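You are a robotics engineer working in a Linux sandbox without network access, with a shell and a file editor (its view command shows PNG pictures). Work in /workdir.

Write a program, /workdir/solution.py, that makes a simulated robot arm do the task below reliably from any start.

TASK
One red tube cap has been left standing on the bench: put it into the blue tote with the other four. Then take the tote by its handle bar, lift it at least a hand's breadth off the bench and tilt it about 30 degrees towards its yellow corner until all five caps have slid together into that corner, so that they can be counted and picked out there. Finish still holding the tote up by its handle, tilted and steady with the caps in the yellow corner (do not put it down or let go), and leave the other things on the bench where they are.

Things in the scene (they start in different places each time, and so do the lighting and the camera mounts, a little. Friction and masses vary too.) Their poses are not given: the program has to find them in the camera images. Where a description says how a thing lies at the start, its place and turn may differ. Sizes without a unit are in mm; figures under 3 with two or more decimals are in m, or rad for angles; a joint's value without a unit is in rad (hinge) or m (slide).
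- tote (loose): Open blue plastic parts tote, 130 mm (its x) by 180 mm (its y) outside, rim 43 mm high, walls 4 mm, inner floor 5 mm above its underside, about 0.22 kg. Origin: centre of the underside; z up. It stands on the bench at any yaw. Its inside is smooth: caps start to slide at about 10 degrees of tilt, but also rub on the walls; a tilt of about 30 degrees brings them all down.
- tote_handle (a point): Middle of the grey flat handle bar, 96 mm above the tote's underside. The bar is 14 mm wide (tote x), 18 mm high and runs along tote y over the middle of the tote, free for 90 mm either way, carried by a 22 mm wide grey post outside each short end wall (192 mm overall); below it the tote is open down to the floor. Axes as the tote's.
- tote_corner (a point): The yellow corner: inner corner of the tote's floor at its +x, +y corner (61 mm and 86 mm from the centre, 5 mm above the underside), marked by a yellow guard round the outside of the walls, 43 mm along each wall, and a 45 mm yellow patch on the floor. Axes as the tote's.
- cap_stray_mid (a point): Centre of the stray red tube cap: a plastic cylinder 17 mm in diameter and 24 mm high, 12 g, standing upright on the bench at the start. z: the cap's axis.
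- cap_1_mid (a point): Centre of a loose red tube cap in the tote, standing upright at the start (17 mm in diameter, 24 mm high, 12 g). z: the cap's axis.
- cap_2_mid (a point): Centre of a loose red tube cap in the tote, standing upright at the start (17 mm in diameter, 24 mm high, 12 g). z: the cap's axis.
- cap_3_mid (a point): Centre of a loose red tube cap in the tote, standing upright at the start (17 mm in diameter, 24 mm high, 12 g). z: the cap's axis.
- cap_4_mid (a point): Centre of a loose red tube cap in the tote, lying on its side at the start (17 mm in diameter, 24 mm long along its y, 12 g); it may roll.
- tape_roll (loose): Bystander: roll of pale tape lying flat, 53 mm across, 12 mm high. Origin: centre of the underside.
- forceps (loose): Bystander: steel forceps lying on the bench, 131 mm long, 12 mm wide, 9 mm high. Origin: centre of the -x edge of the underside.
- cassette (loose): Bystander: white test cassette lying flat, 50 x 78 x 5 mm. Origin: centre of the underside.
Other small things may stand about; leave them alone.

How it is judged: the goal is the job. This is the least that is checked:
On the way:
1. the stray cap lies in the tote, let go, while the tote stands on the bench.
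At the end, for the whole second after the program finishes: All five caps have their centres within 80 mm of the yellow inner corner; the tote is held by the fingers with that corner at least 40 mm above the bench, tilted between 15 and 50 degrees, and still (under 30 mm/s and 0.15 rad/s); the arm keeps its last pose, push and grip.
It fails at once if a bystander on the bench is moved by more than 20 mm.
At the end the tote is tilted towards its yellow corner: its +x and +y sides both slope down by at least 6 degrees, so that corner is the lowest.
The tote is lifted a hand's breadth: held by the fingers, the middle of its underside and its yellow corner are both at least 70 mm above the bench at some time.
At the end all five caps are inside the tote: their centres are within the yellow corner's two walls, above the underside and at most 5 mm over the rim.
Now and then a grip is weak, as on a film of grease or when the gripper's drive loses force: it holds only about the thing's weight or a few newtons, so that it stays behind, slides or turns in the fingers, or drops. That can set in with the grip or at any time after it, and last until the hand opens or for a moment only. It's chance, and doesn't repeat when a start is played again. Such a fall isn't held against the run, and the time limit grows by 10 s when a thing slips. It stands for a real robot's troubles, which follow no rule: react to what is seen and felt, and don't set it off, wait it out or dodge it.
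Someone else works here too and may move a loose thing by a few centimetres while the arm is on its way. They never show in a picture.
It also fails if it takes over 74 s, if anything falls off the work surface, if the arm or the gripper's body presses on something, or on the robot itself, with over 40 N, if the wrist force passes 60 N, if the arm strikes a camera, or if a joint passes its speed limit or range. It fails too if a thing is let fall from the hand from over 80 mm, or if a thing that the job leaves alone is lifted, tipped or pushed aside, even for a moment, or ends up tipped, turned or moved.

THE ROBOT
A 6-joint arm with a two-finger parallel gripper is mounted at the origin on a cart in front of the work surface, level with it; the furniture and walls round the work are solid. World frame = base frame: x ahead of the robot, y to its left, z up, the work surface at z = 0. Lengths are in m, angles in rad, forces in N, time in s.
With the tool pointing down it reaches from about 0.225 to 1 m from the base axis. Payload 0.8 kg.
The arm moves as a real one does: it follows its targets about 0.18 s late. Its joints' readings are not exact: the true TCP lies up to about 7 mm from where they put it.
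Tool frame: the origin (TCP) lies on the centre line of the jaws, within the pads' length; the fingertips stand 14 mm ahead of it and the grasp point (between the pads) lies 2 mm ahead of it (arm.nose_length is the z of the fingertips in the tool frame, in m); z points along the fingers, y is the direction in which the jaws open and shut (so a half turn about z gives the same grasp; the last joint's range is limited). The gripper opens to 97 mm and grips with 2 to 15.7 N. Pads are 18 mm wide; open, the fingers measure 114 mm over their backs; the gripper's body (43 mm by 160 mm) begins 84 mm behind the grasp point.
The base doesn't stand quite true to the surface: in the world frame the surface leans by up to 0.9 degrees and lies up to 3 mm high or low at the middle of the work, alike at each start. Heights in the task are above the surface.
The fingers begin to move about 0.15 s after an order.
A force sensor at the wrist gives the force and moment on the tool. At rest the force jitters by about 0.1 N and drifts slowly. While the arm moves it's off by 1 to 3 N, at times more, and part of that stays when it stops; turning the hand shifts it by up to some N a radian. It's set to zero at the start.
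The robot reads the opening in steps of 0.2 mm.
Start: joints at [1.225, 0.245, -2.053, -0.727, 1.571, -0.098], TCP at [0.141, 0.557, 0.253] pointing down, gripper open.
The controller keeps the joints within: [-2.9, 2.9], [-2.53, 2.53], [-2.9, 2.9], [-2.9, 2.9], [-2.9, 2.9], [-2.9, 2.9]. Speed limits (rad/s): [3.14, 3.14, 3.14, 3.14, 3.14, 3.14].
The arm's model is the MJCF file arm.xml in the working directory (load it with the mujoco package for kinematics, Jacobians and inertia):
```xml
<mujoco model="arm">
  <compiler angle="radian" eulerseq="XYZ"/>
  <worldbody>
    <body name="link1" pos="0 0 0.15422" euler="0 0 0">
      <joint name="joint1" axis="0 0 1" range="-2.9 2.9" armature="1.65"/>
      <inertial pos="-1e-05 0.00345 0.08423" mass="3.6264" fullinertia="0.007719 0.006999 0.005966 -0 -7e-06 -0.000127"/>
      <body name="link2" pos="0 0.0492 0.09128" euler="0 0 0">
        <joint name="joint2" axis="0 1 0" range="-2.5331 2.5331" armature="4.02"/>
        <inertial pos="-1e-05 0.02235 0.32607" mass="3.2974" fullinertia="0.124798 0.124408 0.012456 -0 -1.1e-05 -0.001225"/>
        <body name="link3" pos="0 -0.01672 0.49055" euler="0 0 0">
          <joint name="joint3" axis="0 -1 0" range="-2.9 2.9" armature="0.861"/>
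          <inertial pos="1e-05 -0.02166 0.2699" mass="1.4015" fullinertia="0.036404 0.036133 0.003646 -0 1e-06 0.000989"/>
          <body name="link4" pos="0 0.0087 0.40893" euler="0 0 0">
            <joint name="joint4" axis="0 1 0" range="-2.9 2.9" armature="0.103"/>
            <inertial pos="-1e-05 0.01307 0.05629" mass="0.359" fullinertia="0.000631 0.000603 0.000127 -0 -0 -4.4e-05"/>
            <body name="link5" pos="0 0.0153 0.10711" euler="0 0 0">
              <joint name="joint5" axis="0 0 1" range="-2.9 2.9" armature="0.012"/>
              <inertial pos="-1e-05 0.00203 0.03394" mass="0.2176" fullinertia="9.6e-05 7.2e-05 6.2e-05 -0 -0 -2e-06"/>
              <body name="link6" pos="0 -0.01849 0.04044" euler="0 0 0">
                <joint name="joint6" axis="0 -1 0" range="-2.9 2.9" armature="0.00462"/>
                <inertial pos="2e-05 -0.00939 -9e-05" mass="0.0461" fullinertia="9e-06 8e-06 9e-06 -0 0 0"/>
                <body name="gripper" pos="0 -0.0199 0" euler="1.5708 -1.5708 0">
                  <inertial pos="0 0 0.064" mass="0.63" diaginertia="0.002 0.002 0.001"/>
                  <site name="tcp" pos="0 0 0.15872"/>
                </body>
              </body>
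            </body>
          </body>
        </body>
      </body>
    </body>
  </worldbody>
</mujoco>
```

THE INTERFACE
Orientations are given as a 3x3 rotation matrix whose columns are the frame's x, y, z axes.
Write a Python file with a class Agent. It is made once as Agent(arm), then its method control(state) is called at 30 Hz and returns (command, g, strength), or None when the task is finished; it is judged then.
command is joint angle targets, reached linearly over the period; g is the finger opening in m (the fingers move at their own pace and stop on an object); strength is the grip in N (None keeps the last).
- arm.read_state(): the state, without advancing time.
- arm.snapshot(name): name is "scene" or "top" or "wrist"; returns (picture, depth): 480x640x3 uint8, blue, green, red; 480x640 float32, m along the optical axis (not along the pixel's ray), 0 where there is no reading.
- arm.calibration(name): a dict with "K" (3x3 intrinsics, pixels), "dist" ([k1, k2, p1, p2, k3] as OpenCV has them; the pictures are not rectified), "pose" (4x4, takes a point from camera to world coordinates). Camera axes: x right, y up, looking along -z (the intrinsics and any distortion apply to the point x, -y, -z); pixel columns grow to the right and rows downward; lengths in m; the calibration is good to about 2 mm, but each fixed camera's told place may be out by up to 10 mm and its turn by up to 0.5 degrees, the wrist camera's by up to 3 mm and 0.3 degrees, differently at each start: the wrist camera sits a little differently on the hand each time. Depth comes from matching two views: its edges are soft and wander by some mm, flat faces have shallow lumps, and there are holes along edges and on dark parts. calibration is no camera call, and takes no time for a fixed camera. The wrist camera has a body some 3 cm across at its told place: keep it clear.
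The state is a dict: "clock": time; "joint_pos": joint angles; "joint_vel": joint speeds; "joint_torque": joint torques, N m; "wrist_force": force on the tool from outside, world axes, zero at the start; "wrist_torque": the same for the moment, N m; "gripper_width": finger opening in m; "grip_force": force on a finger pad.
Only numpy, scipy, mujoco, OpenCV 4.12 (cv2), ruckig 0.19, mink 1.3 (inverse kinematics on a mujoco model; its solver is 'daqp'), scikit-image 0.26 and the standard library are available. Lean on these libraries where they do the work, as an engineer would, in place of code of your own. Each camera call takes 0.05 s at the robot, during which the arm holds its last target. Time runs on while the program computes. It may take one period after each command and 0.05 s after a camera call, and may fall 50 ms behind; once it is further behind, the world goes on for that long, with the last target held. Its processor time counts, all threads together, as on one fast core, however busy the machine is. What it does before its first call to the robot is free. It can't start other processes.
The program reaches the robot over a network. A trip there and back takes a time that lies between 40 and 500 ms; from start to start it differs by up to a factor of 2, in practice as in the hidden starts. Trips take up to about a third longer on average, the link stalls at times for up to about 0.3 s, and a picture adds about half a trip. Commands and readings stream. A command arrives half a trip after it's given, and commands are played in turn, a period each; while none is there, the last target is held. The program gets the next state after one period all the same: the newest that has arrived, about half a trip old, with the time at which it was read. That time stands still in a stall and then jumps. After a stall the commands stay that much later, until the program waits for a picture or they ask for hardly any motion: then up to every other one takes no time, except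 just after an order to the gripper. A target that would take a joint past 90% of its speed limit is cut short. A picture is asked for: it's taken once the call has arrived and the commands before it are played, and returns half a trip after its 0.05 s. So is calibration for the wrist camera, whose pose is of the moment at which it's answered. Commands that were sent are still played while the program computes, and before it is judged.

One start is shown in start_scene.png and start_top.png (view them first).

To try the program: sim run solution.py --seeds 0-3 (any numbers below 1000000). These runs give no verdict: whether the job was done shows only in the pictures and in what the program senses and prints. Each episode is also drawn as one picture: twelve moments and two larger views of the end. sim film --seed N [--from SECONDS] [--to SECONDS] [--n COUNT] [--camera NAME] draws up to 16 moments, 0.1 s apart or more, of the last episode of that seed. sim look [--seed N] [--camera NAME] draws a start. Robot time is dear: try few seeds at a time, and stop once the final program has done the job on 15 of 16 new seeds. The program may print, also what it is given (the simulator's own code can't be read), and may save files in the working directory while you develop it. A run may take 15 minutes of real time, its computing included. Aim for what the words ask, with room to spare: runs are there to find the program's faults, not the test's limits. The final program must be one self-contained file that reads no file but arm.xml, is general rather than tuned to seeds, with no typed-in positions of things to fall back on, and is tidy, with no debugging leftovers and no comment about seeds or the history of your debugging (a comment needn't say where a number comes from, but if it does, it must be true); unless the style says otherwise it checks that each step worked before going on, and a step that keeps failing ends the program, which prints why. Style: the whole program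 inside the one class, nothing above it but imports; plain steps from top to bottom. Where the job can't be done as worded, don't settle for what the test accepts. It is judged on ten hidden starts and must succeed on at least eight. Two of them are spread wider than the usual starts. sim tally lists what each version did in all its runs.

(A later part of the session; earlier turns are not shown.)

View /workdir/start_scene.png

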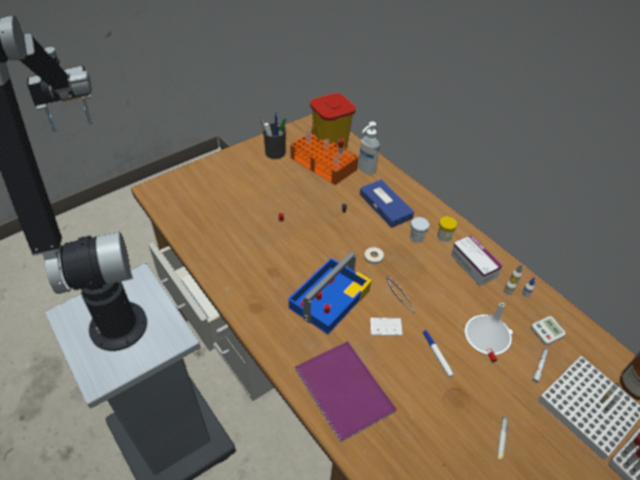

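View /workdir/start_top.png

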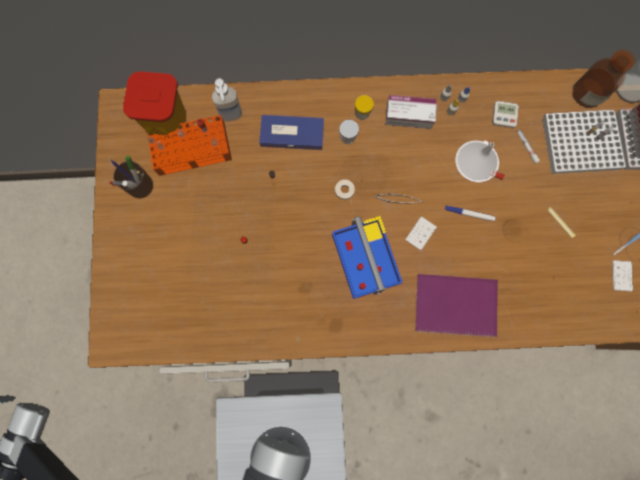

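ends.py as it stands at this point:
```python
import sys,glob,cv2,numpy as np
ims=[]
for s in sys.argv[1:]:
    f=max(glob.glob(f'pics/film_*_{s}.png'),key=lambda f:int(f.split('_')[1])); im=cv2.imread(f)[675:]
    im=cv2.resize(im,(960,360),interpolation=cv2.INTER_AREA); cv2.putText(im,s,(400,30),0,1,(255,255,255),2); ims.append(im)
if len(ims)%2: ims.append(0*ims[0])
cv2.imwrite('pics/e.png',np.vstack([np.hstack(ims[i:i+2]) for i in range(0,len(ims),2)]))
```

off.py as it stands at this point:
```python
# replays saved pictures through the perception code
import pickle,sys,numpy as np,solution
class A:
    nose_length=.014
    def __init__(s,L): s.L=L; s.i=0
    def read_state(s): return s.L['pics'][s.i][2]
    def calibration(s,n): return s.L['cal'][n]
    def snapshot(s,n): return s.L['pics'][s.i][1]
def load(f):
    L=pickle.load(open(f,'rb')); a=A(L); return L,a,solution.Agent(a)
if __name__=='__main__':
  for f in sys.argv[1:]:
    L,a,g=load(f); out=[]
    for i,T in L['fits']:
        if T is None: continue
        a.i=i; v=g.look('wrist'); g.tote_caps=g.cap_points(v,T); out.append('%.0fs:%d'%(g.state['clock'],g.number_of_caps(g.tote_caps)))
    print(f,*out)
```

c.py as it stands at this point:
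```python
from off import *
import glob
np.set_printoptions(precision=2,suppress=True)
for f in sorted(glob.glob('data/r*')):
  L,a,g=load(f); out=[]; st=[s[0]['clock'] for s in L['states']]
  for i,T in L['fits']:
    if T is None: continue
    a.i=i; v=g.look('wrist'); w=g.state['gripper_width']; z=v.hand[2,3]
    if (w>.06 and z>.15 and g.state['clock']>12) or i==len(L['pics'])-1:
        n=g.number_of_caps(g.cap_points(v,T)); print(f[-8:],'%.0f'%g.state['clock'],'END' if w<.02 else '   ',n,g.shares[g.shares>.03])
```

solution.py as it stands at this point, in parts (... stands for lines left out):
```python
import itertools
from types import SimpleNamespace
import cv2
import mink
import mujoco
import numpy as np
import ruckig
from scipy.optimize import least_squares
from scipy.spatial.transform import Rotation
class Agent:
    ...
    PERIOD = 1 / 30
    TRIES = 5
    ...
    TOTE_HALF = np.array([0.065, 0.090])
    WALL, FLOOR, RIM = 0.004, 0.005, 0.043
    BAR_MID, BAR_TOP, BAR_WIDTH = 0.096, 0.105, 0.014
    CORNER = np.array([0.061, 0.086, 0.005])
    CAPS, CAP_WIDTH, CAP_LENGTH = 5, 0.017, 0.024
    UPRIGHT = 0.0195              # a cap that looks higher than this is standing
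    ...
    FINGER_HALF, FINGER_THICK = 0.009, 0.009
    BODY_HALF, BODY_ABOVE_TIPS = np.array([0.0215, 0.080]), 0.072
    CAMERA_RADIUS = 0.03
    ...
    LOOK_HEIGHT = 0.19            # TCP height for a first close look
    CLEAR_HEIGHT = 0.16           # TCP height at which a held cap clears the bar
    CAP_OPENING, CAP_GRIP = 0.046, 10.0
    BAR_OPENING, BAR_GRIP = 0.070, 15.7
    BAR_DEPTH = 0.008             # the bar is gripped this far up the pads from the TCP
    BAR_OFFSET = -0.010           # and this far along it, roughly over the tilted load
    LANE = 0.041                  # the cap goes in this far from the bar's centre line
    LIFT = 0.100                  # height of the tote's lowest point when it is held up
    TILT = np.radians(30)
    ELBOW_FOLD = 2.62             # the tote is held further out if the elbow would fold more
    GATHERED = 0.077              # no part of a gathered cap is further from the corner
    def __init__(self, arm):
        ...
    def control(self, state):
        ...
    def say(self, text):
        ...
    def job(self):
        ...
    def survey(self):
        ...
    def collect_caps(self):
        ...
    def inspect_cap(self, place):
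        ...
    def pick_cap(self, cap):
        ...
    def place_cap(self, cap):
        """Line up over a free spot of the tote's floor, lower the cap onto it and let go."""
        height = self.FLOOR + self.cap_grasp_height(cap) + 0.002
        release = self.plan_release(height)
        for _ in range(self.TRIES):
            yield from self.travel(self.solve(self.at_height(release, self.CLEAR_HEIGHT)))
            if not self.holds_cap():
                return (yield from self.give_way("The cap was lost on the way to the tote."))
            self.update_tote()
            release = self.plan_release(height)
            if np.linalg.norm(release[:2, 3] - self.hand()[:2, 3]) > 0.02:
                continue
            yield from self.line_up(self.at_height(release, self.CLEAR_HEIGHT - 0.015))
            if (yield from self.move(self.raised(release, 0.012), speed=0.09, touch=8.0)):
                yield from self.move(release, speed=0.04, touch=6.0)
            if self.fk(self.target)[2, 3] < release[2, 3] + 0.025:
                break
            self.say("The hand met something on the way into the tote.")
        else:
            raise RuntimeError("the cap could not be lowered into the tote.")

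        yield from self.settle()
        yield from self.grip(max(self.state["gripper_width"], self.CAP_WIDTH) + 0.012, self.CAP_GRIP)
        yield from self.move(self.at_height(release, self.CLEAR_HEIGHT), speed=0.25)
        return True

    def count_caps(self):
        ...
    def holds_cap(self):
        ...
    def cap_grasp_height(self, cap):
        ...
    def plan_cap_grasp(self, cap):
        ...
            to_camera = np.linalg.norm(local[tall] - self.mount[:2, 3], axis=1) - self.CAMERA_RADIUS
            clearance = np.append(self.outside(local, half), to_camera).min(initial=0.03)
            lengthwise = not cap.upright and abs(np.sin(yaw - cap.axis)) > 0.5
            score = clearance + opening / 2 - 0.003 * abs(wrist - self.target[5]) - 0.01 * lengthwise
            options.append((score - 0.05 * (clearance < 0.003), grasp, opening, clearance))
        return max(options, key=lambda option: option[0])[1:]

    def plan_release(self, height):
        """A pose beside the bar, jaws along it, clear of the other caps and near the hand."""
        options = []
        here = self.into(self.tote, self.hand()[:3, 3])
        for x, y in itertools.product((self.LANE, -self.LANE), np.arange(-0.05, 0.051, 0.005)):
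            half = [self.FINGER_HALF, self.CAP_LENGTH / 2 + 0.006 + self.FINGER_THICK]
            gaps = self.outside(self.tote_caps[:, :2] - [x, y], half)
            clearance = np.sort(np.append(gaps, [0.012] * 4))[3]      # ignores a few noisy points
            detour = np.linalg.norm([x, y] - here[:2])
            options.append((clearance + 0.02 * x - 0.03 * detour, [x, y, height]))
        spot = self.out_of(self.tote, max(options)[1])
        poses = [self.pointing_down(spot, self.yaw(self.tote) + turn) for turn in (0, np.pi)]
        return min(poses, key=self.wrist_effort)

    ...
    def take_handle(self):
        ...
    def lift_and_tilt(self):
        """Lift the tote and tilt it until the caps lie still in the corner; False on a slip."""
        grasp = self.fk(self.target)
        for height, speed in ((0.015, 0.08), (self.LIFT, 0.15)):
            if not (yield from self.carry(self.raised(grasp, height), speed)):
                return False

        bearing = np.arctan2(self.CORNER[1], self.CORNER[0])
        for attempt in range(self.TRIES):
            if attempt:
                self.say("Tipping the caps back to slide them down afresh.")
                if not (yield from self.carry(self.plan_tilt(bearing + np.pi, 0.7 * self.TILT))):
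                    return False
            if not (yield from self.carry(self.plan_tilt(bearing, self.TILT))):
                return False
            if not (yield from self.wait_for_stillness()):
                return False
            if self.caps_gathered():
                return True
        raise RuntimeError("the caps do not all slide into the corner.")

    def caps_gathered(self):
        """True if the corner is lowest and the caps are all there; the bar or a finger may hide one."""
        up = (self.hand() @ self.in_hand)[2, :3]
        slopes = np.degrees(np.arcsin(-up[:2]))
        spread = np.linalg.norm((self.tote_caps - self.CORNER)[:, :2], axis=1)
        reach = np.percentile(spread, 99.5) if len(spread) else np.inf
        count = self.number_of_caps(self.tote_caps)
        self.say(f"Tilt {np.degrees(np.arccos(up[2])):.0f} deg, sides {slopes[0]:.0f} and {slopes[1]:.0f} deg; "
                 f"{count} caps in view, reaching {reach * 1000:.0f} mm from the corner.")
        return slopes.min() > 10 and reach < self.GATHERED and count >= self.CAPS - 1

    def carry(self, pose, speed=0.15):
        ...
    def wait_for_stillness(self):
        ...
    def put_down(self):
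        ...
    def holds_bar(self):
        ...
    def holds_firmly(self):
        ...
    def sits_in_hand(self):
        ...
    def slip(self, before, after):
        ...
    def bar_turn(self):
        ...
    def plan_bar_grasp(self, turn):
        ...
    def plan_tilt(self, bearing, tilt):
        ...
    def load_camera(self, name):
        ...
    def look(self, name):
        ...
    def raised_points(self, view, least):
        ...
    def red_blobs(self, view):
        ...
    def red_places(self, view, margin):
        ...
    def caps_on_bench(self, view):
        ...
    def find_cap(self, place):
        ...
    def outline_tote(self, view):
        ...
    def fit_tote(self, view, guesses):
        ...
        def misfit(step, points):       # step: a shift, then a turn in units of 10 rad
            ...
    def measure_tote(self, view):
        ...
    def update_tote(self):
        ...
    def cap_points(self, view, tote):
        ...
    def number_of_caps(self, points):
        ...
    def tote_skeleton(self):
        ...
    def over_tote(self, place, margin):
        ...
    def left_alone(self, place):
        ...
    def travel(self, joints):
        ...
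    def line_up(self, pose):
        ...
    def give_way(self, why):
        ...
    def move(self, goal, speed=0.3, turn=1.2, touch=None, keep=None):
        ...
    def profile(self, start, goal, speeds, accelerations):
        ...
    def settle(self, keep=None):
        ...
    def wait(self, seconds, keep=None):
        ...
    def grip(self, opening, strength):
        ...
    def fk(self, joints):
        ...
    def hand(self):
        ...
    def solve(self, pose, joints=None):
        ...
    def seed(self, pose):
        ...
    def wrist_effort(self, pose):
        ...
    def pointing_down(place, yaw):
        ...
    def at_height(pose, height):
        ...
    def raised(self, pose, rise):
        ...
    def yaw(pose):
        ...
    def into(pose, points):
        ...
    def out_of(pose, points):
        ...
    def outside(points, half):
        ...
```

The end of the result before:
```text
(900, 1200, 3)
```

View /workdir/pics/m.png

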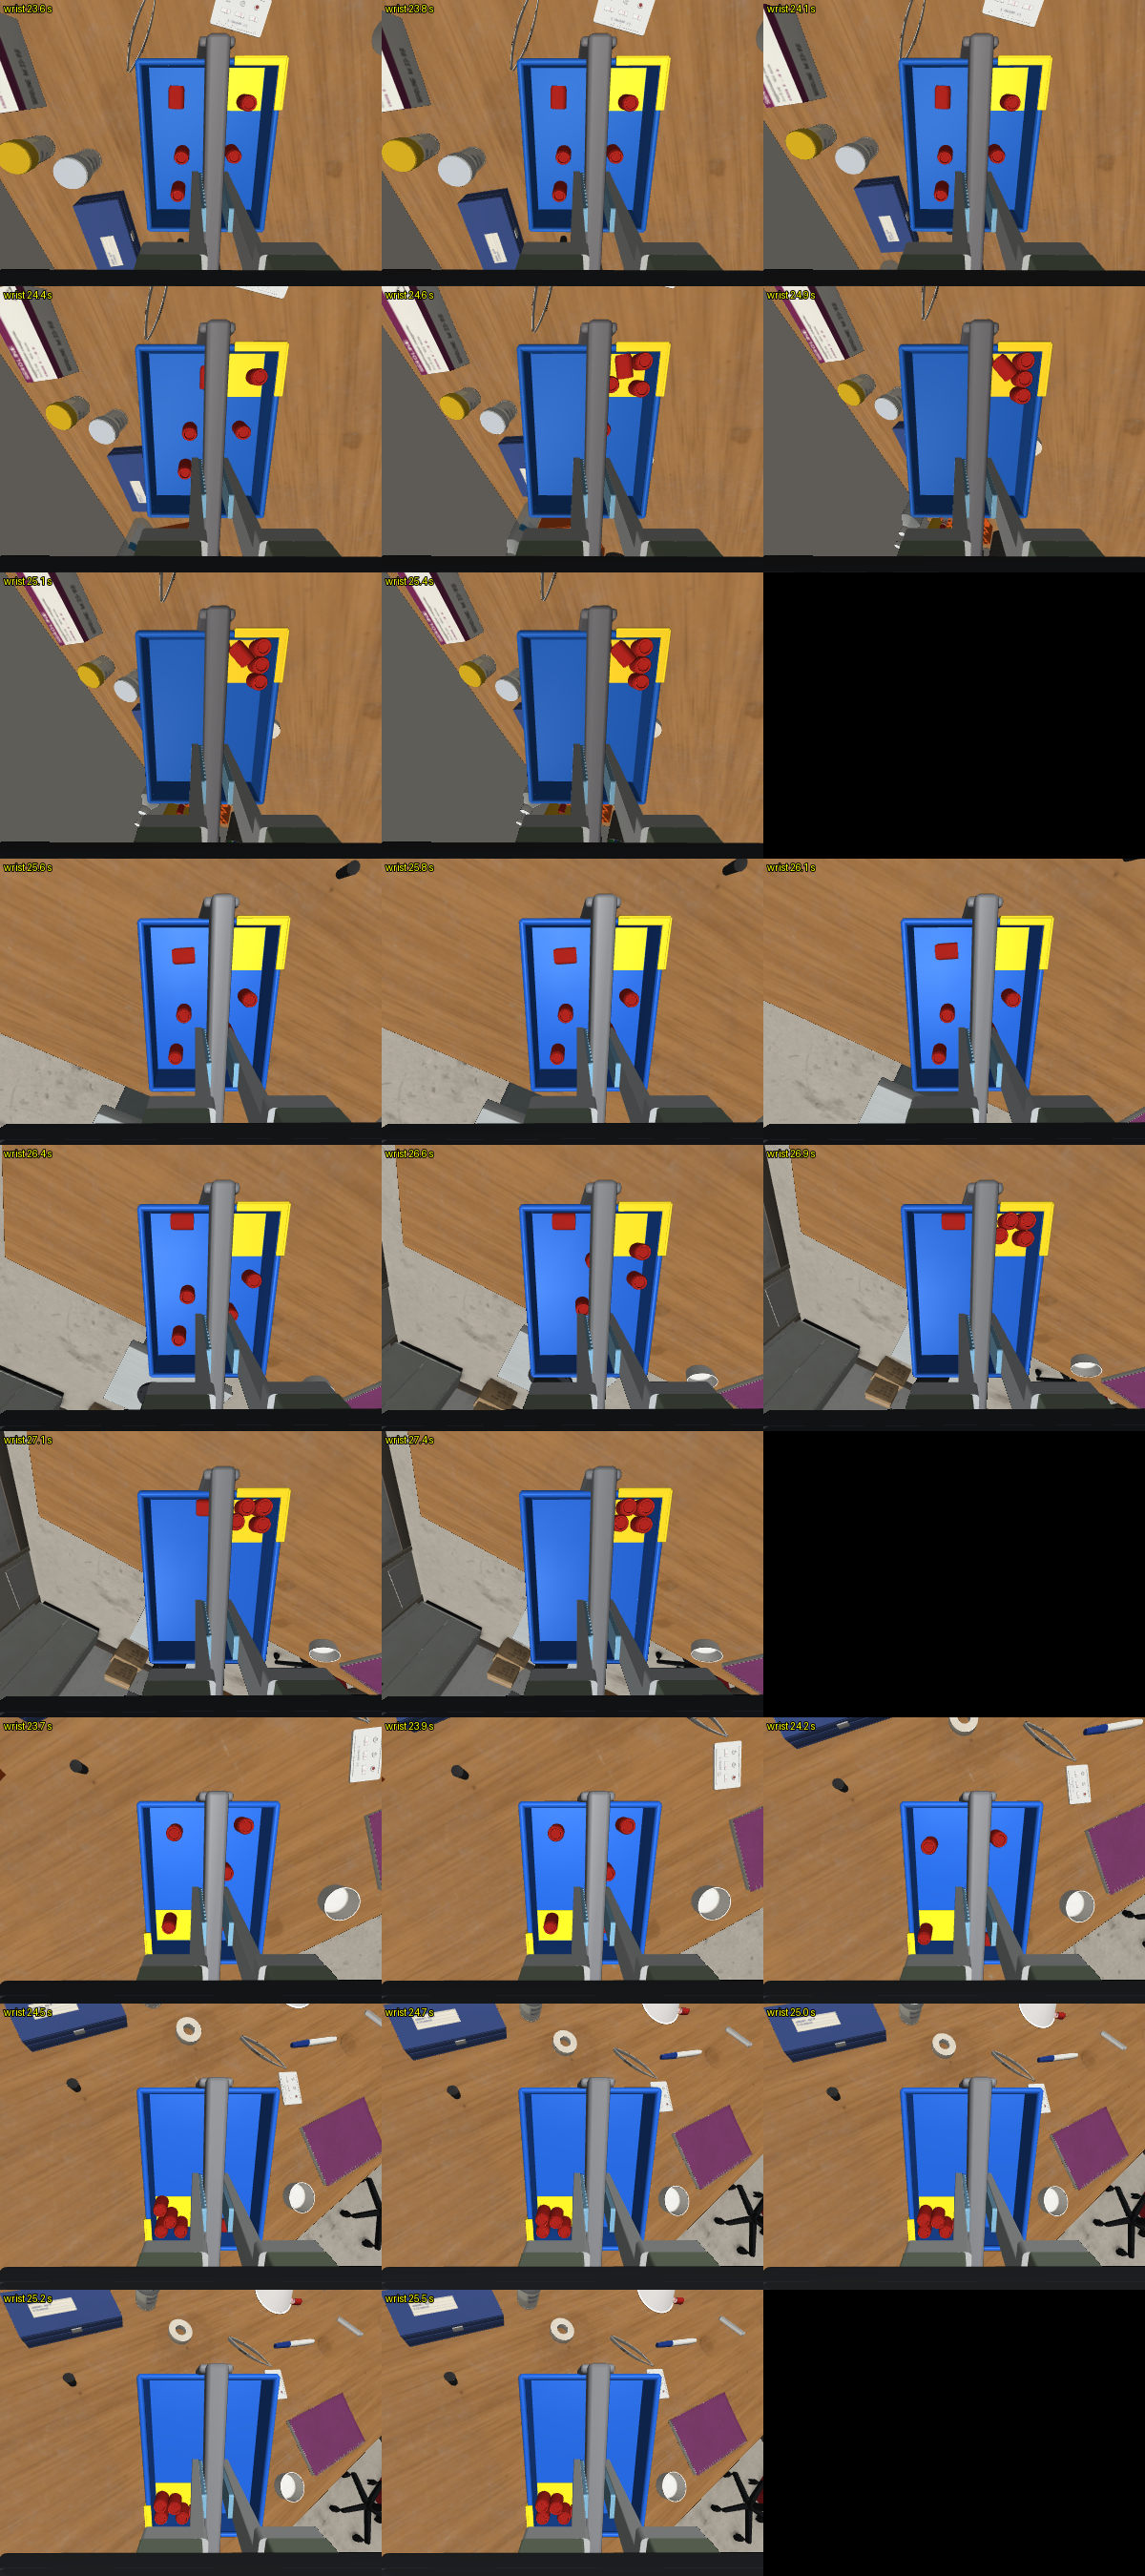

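```bash
cd /workdir; cat > edit.py <<'E'
s=open('solution.py').read()
def rep(a,b):
    global s
    assert s.count(a)==1,a
    s=s.replace(a,b)
rep('''            if not (yield from self.carry(self.plan_tilt(bearing, self.TILT))):
                return False
''','''            # Straight at the corner to pack the caps, then evenly so that none sticks along a wall.
            for towards in (bearing, np.pi / 4):
                if not (yield from self.carry(self.plan_tilt(towards, self.TILT))):
                    return False
''')
rep('''f"{count} caps in view''','''f"about {count} caps in view''')
open('solution.py','w').write(s)
E
python edit.py; sim run solution.py --seeds 200-207 | grep -v drawn; python ends.py 200 201 202 203 204 205 206 207
```

View /workdir/pics/e.png

```text
seed 200: ran (33.49 s, 0.12 s of it while the program computed)
  peaks (forces smoothed over 0.04 s; joint_speed as a share of its limit): {'wrist_N': 5.35, 'joint_speed': 0.68}
  printed:
    [ 16.0 s] 5 caps are seen in the tote.
    [ 20.6 s] The grip on the tote has failed; setting it down for a new grip.
    [ 32.2 s] Tilt 30 deg, sides 20 and 21 deg; about 5 caps in view, reaching 55 mm from the corner.
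    [ 32.2 s] Done: the tote is held up, tilted and steady, with the caps in its corner.
seed 201: ran (28.42 s, 0.05 s of it while the program computed)
  peaks (forces smoothed over 0.04 s; joint_speed as a share of its limit): {'wrist_N': 8.07, 'joint_speed': 0.69}
  printed:
    [ 16.8 s] 5 caps are seen in the tote.
    [ 27.1 s] Tilt 30 deg, sides 21 and 21 deg; about 5 caps in view, reaching 51 mm from the corner.
    [ 27.1 s] Done: the tote is held up, tilted and steady, with the caps in its corner.
seed 202: ran (28.62 s, 0.05 s of it while the program computed)
  peaks (forces smoothed over 0.04 s; joint_speed as a share of its limit): {'wrist_N': 5.51, 'joint_speed': 0.69}
  printed:
    [ 17.1 s] 5 caps are seen in the tote.
    [ 27.3 s] Tilt 30 deg, sides 21 and 21 deg; about 5 caps in view, reaching 51 mm from the corner.
    [ 27.3 s] Done: the tote is held up, tilted and steady, with the caps in its corner.
seed 203: ran (29.78 s, 0.06 s of it while the program computed)
  peaks (forces smoothed over 0.04 s; joint_speed as a share of its limit): {'wrist_N': 3.5, 'joint_speed': 0.69}; upsets: ['cap_stray was moved 23 mm at 2.2 s']
  printed:
    [ 18.0 s] 5 caps are seen in the tote.
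    [ 28.4 s] Tilt 30 deg, sides 21 and 21 deg; about 5 caps in view, reaching 57 mm from the corner.
    [ 28.4 s] Done: the tote is held up, tilted and steady, with the caps in its corner.
seed 204: ran (29.33 s, 0.05 s of it while the program computed)
  peaks (forces smoothed over 0.04 s; joint_speed as a share of its limit): {'wrist_N': 3.65, 'joint_speed': 0.69}
  printed:
    [ 17.5 s] 5 caps are seen in the tote.
    [ 28.0 s] Tilt 29 deg, sides 20 and 20 deg; about 5 caps in view, reaching 50 mm from the corner.
    [ 28.0 s] Done: the tote is held up, tilted and steady, with the caps in its corner.
seed 205: ran (16.43 s, 0.06 s of it while the program computed)
  peaks (forces smoothed over 0.04 s; joint_speed as a share of its limit): {'wrist_N': 2.73, 'joint_speed': 0.69}; upsets: ['cap_stray was moved 21 mm at 2.0 s']
  printed:
    [ 15.1 s] Stopped: the cap could not be lowered into the tote.
seed 206: ran (29.04 s, 0.05 s of it while the program computed)
  peaks (forces smoothed over 0.04 s; joint_speed as a share of its limit): {'wrist_N': 4.63, 'joint_speed': 0.69}; upsets: ['cap_stray was moved 22 mm at 2.1 s']
  printed:
    [ 17.1 s] 5 caps are seen in the tote.
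    [ 27.7 s] Tilt 30 deg, sides 21 and 21 deg; about 4 caps in view, reaching 50 mm from the corner.
    [ 27.7 s] Done: the tote is held up, tilted and steady, with the caps in its corner.
seed 207: ran (28.49 s)
  peaks (forces smoothed over 0.04 s; joint_speed as a share of its limit): {'wrist_N': 5.94, 'joint_speed': 0.69}; upsets: ['cap_stray was moved 16 mm at 1.4 s']
  printed:
    [ 16.8 s] 5 caps are seen in the tote.
    [ 27.1 s] Tilt 30 deg, sides 21 and 21 deg; about 5 caps in view, reaching 50 mm from the corner.
    [ 27.1 s] Done: the tote is held up, tilted and steady, with the caps in its corner.
8 run
```

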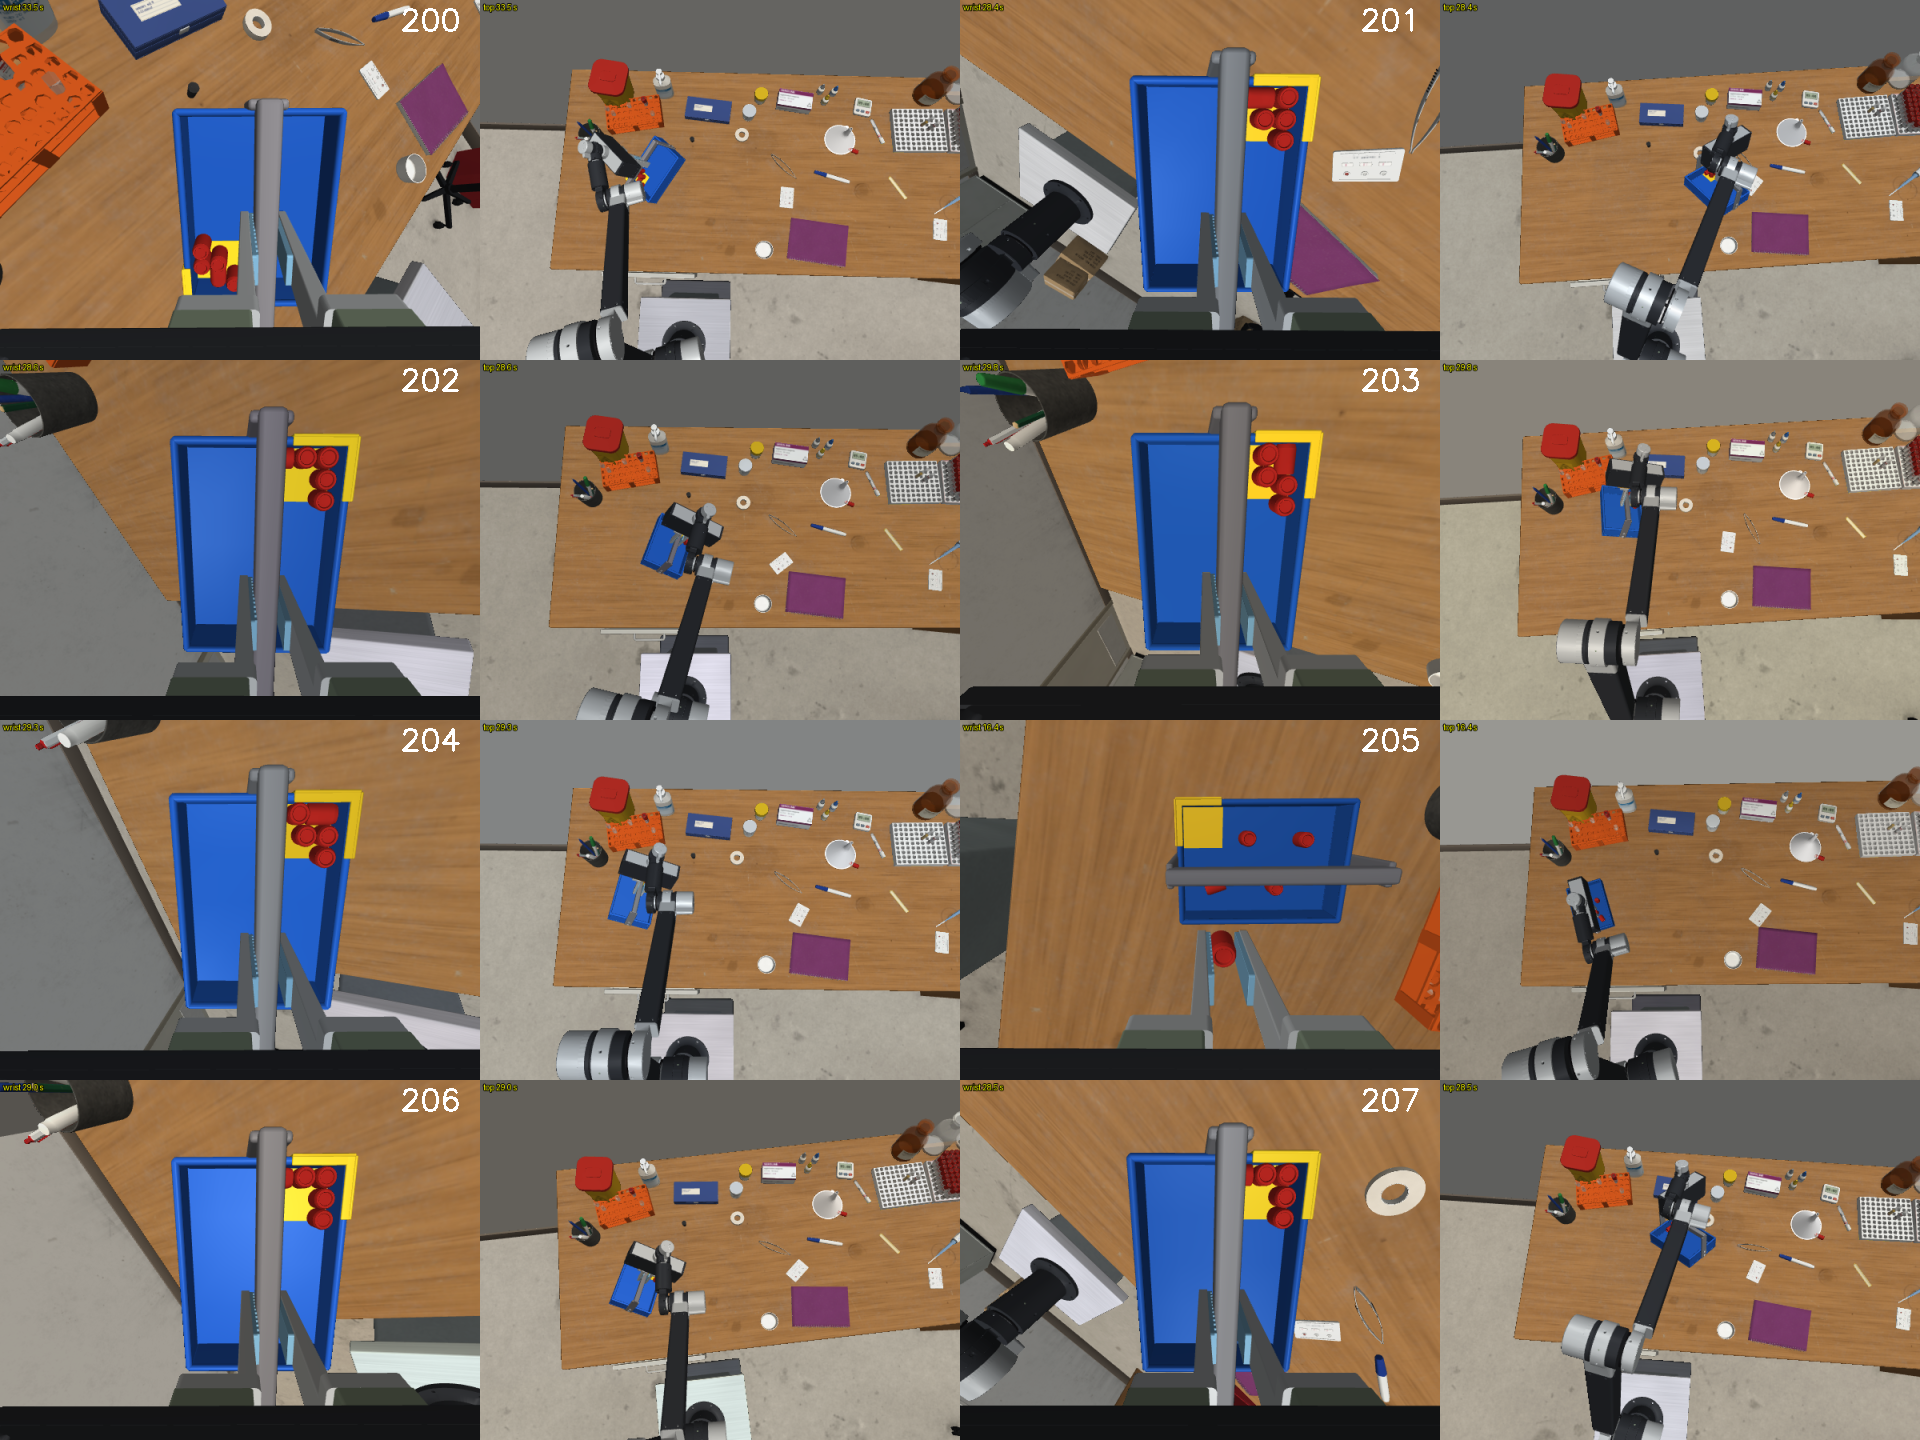

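```bash
cd /workdir; cat > edit.py <<'E'
s=open('solution.py').read()
def rep(a,b):
    global s
    assert s.count(a)==1,a
    s=s.replace(a,b)
rep('''        release = self.plan_release(height)
        for _''','''        release = self.plan_release(height, self.tote_caps)
        taken = np.empty((0, 3))      # kept from view to view, as the bar hides other caps in each
        for _''')
rep('''            release = self.plan_release(height)
            if np.linalg.norm(release[:2, 3] - self.hand()[:2, 3]) > 0.02:
''','''            taken = np.vstack([taken, self.tote_caps])
            release = self.plan_release(height, taken)
            if np.linalg.norm(release[:2, 3] - self.hand()[:2, 3]) > 0.02:
                self.say("Moving over to a freer spot in the tote.")
''')
rep("def plan_release(self, height):","def plan_release(self, height, taken):")
rep("self.outside(self.tote_caps[:, :2] - [x, y], half)","self.outside(taken[:, :2] - [x, y], half)")
rep("options.append((clearance + 0.02 * x - 0.03 * detour, [x, y, height]))","options.append((clearance - 0.05 * (clearance < 0.004) - 0.08 * detour, [x, y, height]))")
open('solution.py','w').write(s)
E
python edit.py; cat > c.py <<'E'
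from off import *
import glob
for f in sorted(glob.glob('data/r*')):
  L,a,g=load(f)
  for i,T in L['fits']:
    st=L['pics'][i][2]
    if T is not None and .016<st['gripper_width']<.018:
        a.i=i; v=g.look('wrist'); g.tote=T; P=g.cap_points(v,T); r=g.plan_release(.028,P); p=g.into(T,r[:3,3])
        print(f[-8:],p.round(3),'move %.3f'%np.linalg.norm((r-v.hand)[:2,3]),'clear %.3f'%np.sort(g.outside(P[:,:2]-p[:2],[.009,.027]))[3])
E
python c.py; sim run solution.py --seeds 205
```

```text
5652.pkl [0.041 0.04  0.028] move 0.004 clear 0.026
5652.pkl [0.041 0.04  0.028] move 0.000 clear 0.025
1997.pkl [0.041 0.04  0.028] move 0.003 clear 0.015
2151.pkl [0.041 0.05  0.028] move 0.004 clear 0.016
2298.pkl [-0.041 -0.015  0.028] move 0.086 clear 0.016
2298.pkl [-0.041 -0.02   0.028] move 0.004 clear 0.012
2410.pkl [0.041 0.02  0.028] move 0.005 clear 0.015
1514.pkl [ 0.041 -0.05   0.028] move 0.004 clear 0.013
1560.pkl [0.041 0.025 0.028] move 0.110 clear 0.013
1560.pkl [0.041 0.025 0.028] move 0.003 clear 0.015
1589.pkl [ 0.041 -0.045  0.028] move 0.004 clear 0.008
1589.pkl [0.041 0.015 0.028] move 0.002 clear 0.016
3522.pkl [0.041 0.005 0.028] move 0.002 clear 0.025
3624.pkl [0.041 0.02  0.028] move 0.002 clear 0.045
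6286.pkl [0.041 0.005 0.028] move 0.052 clear 0.013
6286.pkl [0.041 0.005 0.028] move 0.003 clear 0.015
2847.pkl [0.041 0.05  0.028] move 0.011 clear 0.061
7356.pkl [0.041 0.01  0.028] move 0.002 clear 0.019
7418.pkl [ 0.041 -0.     0.028] move 0.046 clear 0.013
7418.pkl [ 0.041 -0.     0.028] move 0.001 clear 0.013
6232.pkl [ 0.041 -0.05   0.028] move 0.001 clear 0.008
6232.pkl [0.041 0.035 0.028] move 0.002 clear 0.013
9311.pkl [0.041 0.005 0.028] move 0.006 clear 0.015
7067.pkl [0.041 0.02  0.028] move 0.005 clear 0.015
seed 205: ran (29.66 s, 0.05 s of it while the program computed)
  peaks (forces smoothed over 0.04 s; joint_speed as a share of its limit): {'wrist_N': 5.56, 'joint_speed': 0.69}; upsets: ['cap_stray was moved 21 mm at 2.0 s']
  printed:
    [ 18.0 s] 5 caps are seen in the tote.
    [ 28.3 s] Tilt 30 deg, sides 21 and 21 deg; about 4 caps in view, reaching 59 mm from the corner.
    [ 28.3 s] Done: the tote is held up, tilted and steady, with the caps in its corner.
seed 205 drawn, picture: /workdir/pics/film_45_205.png
1 run
```

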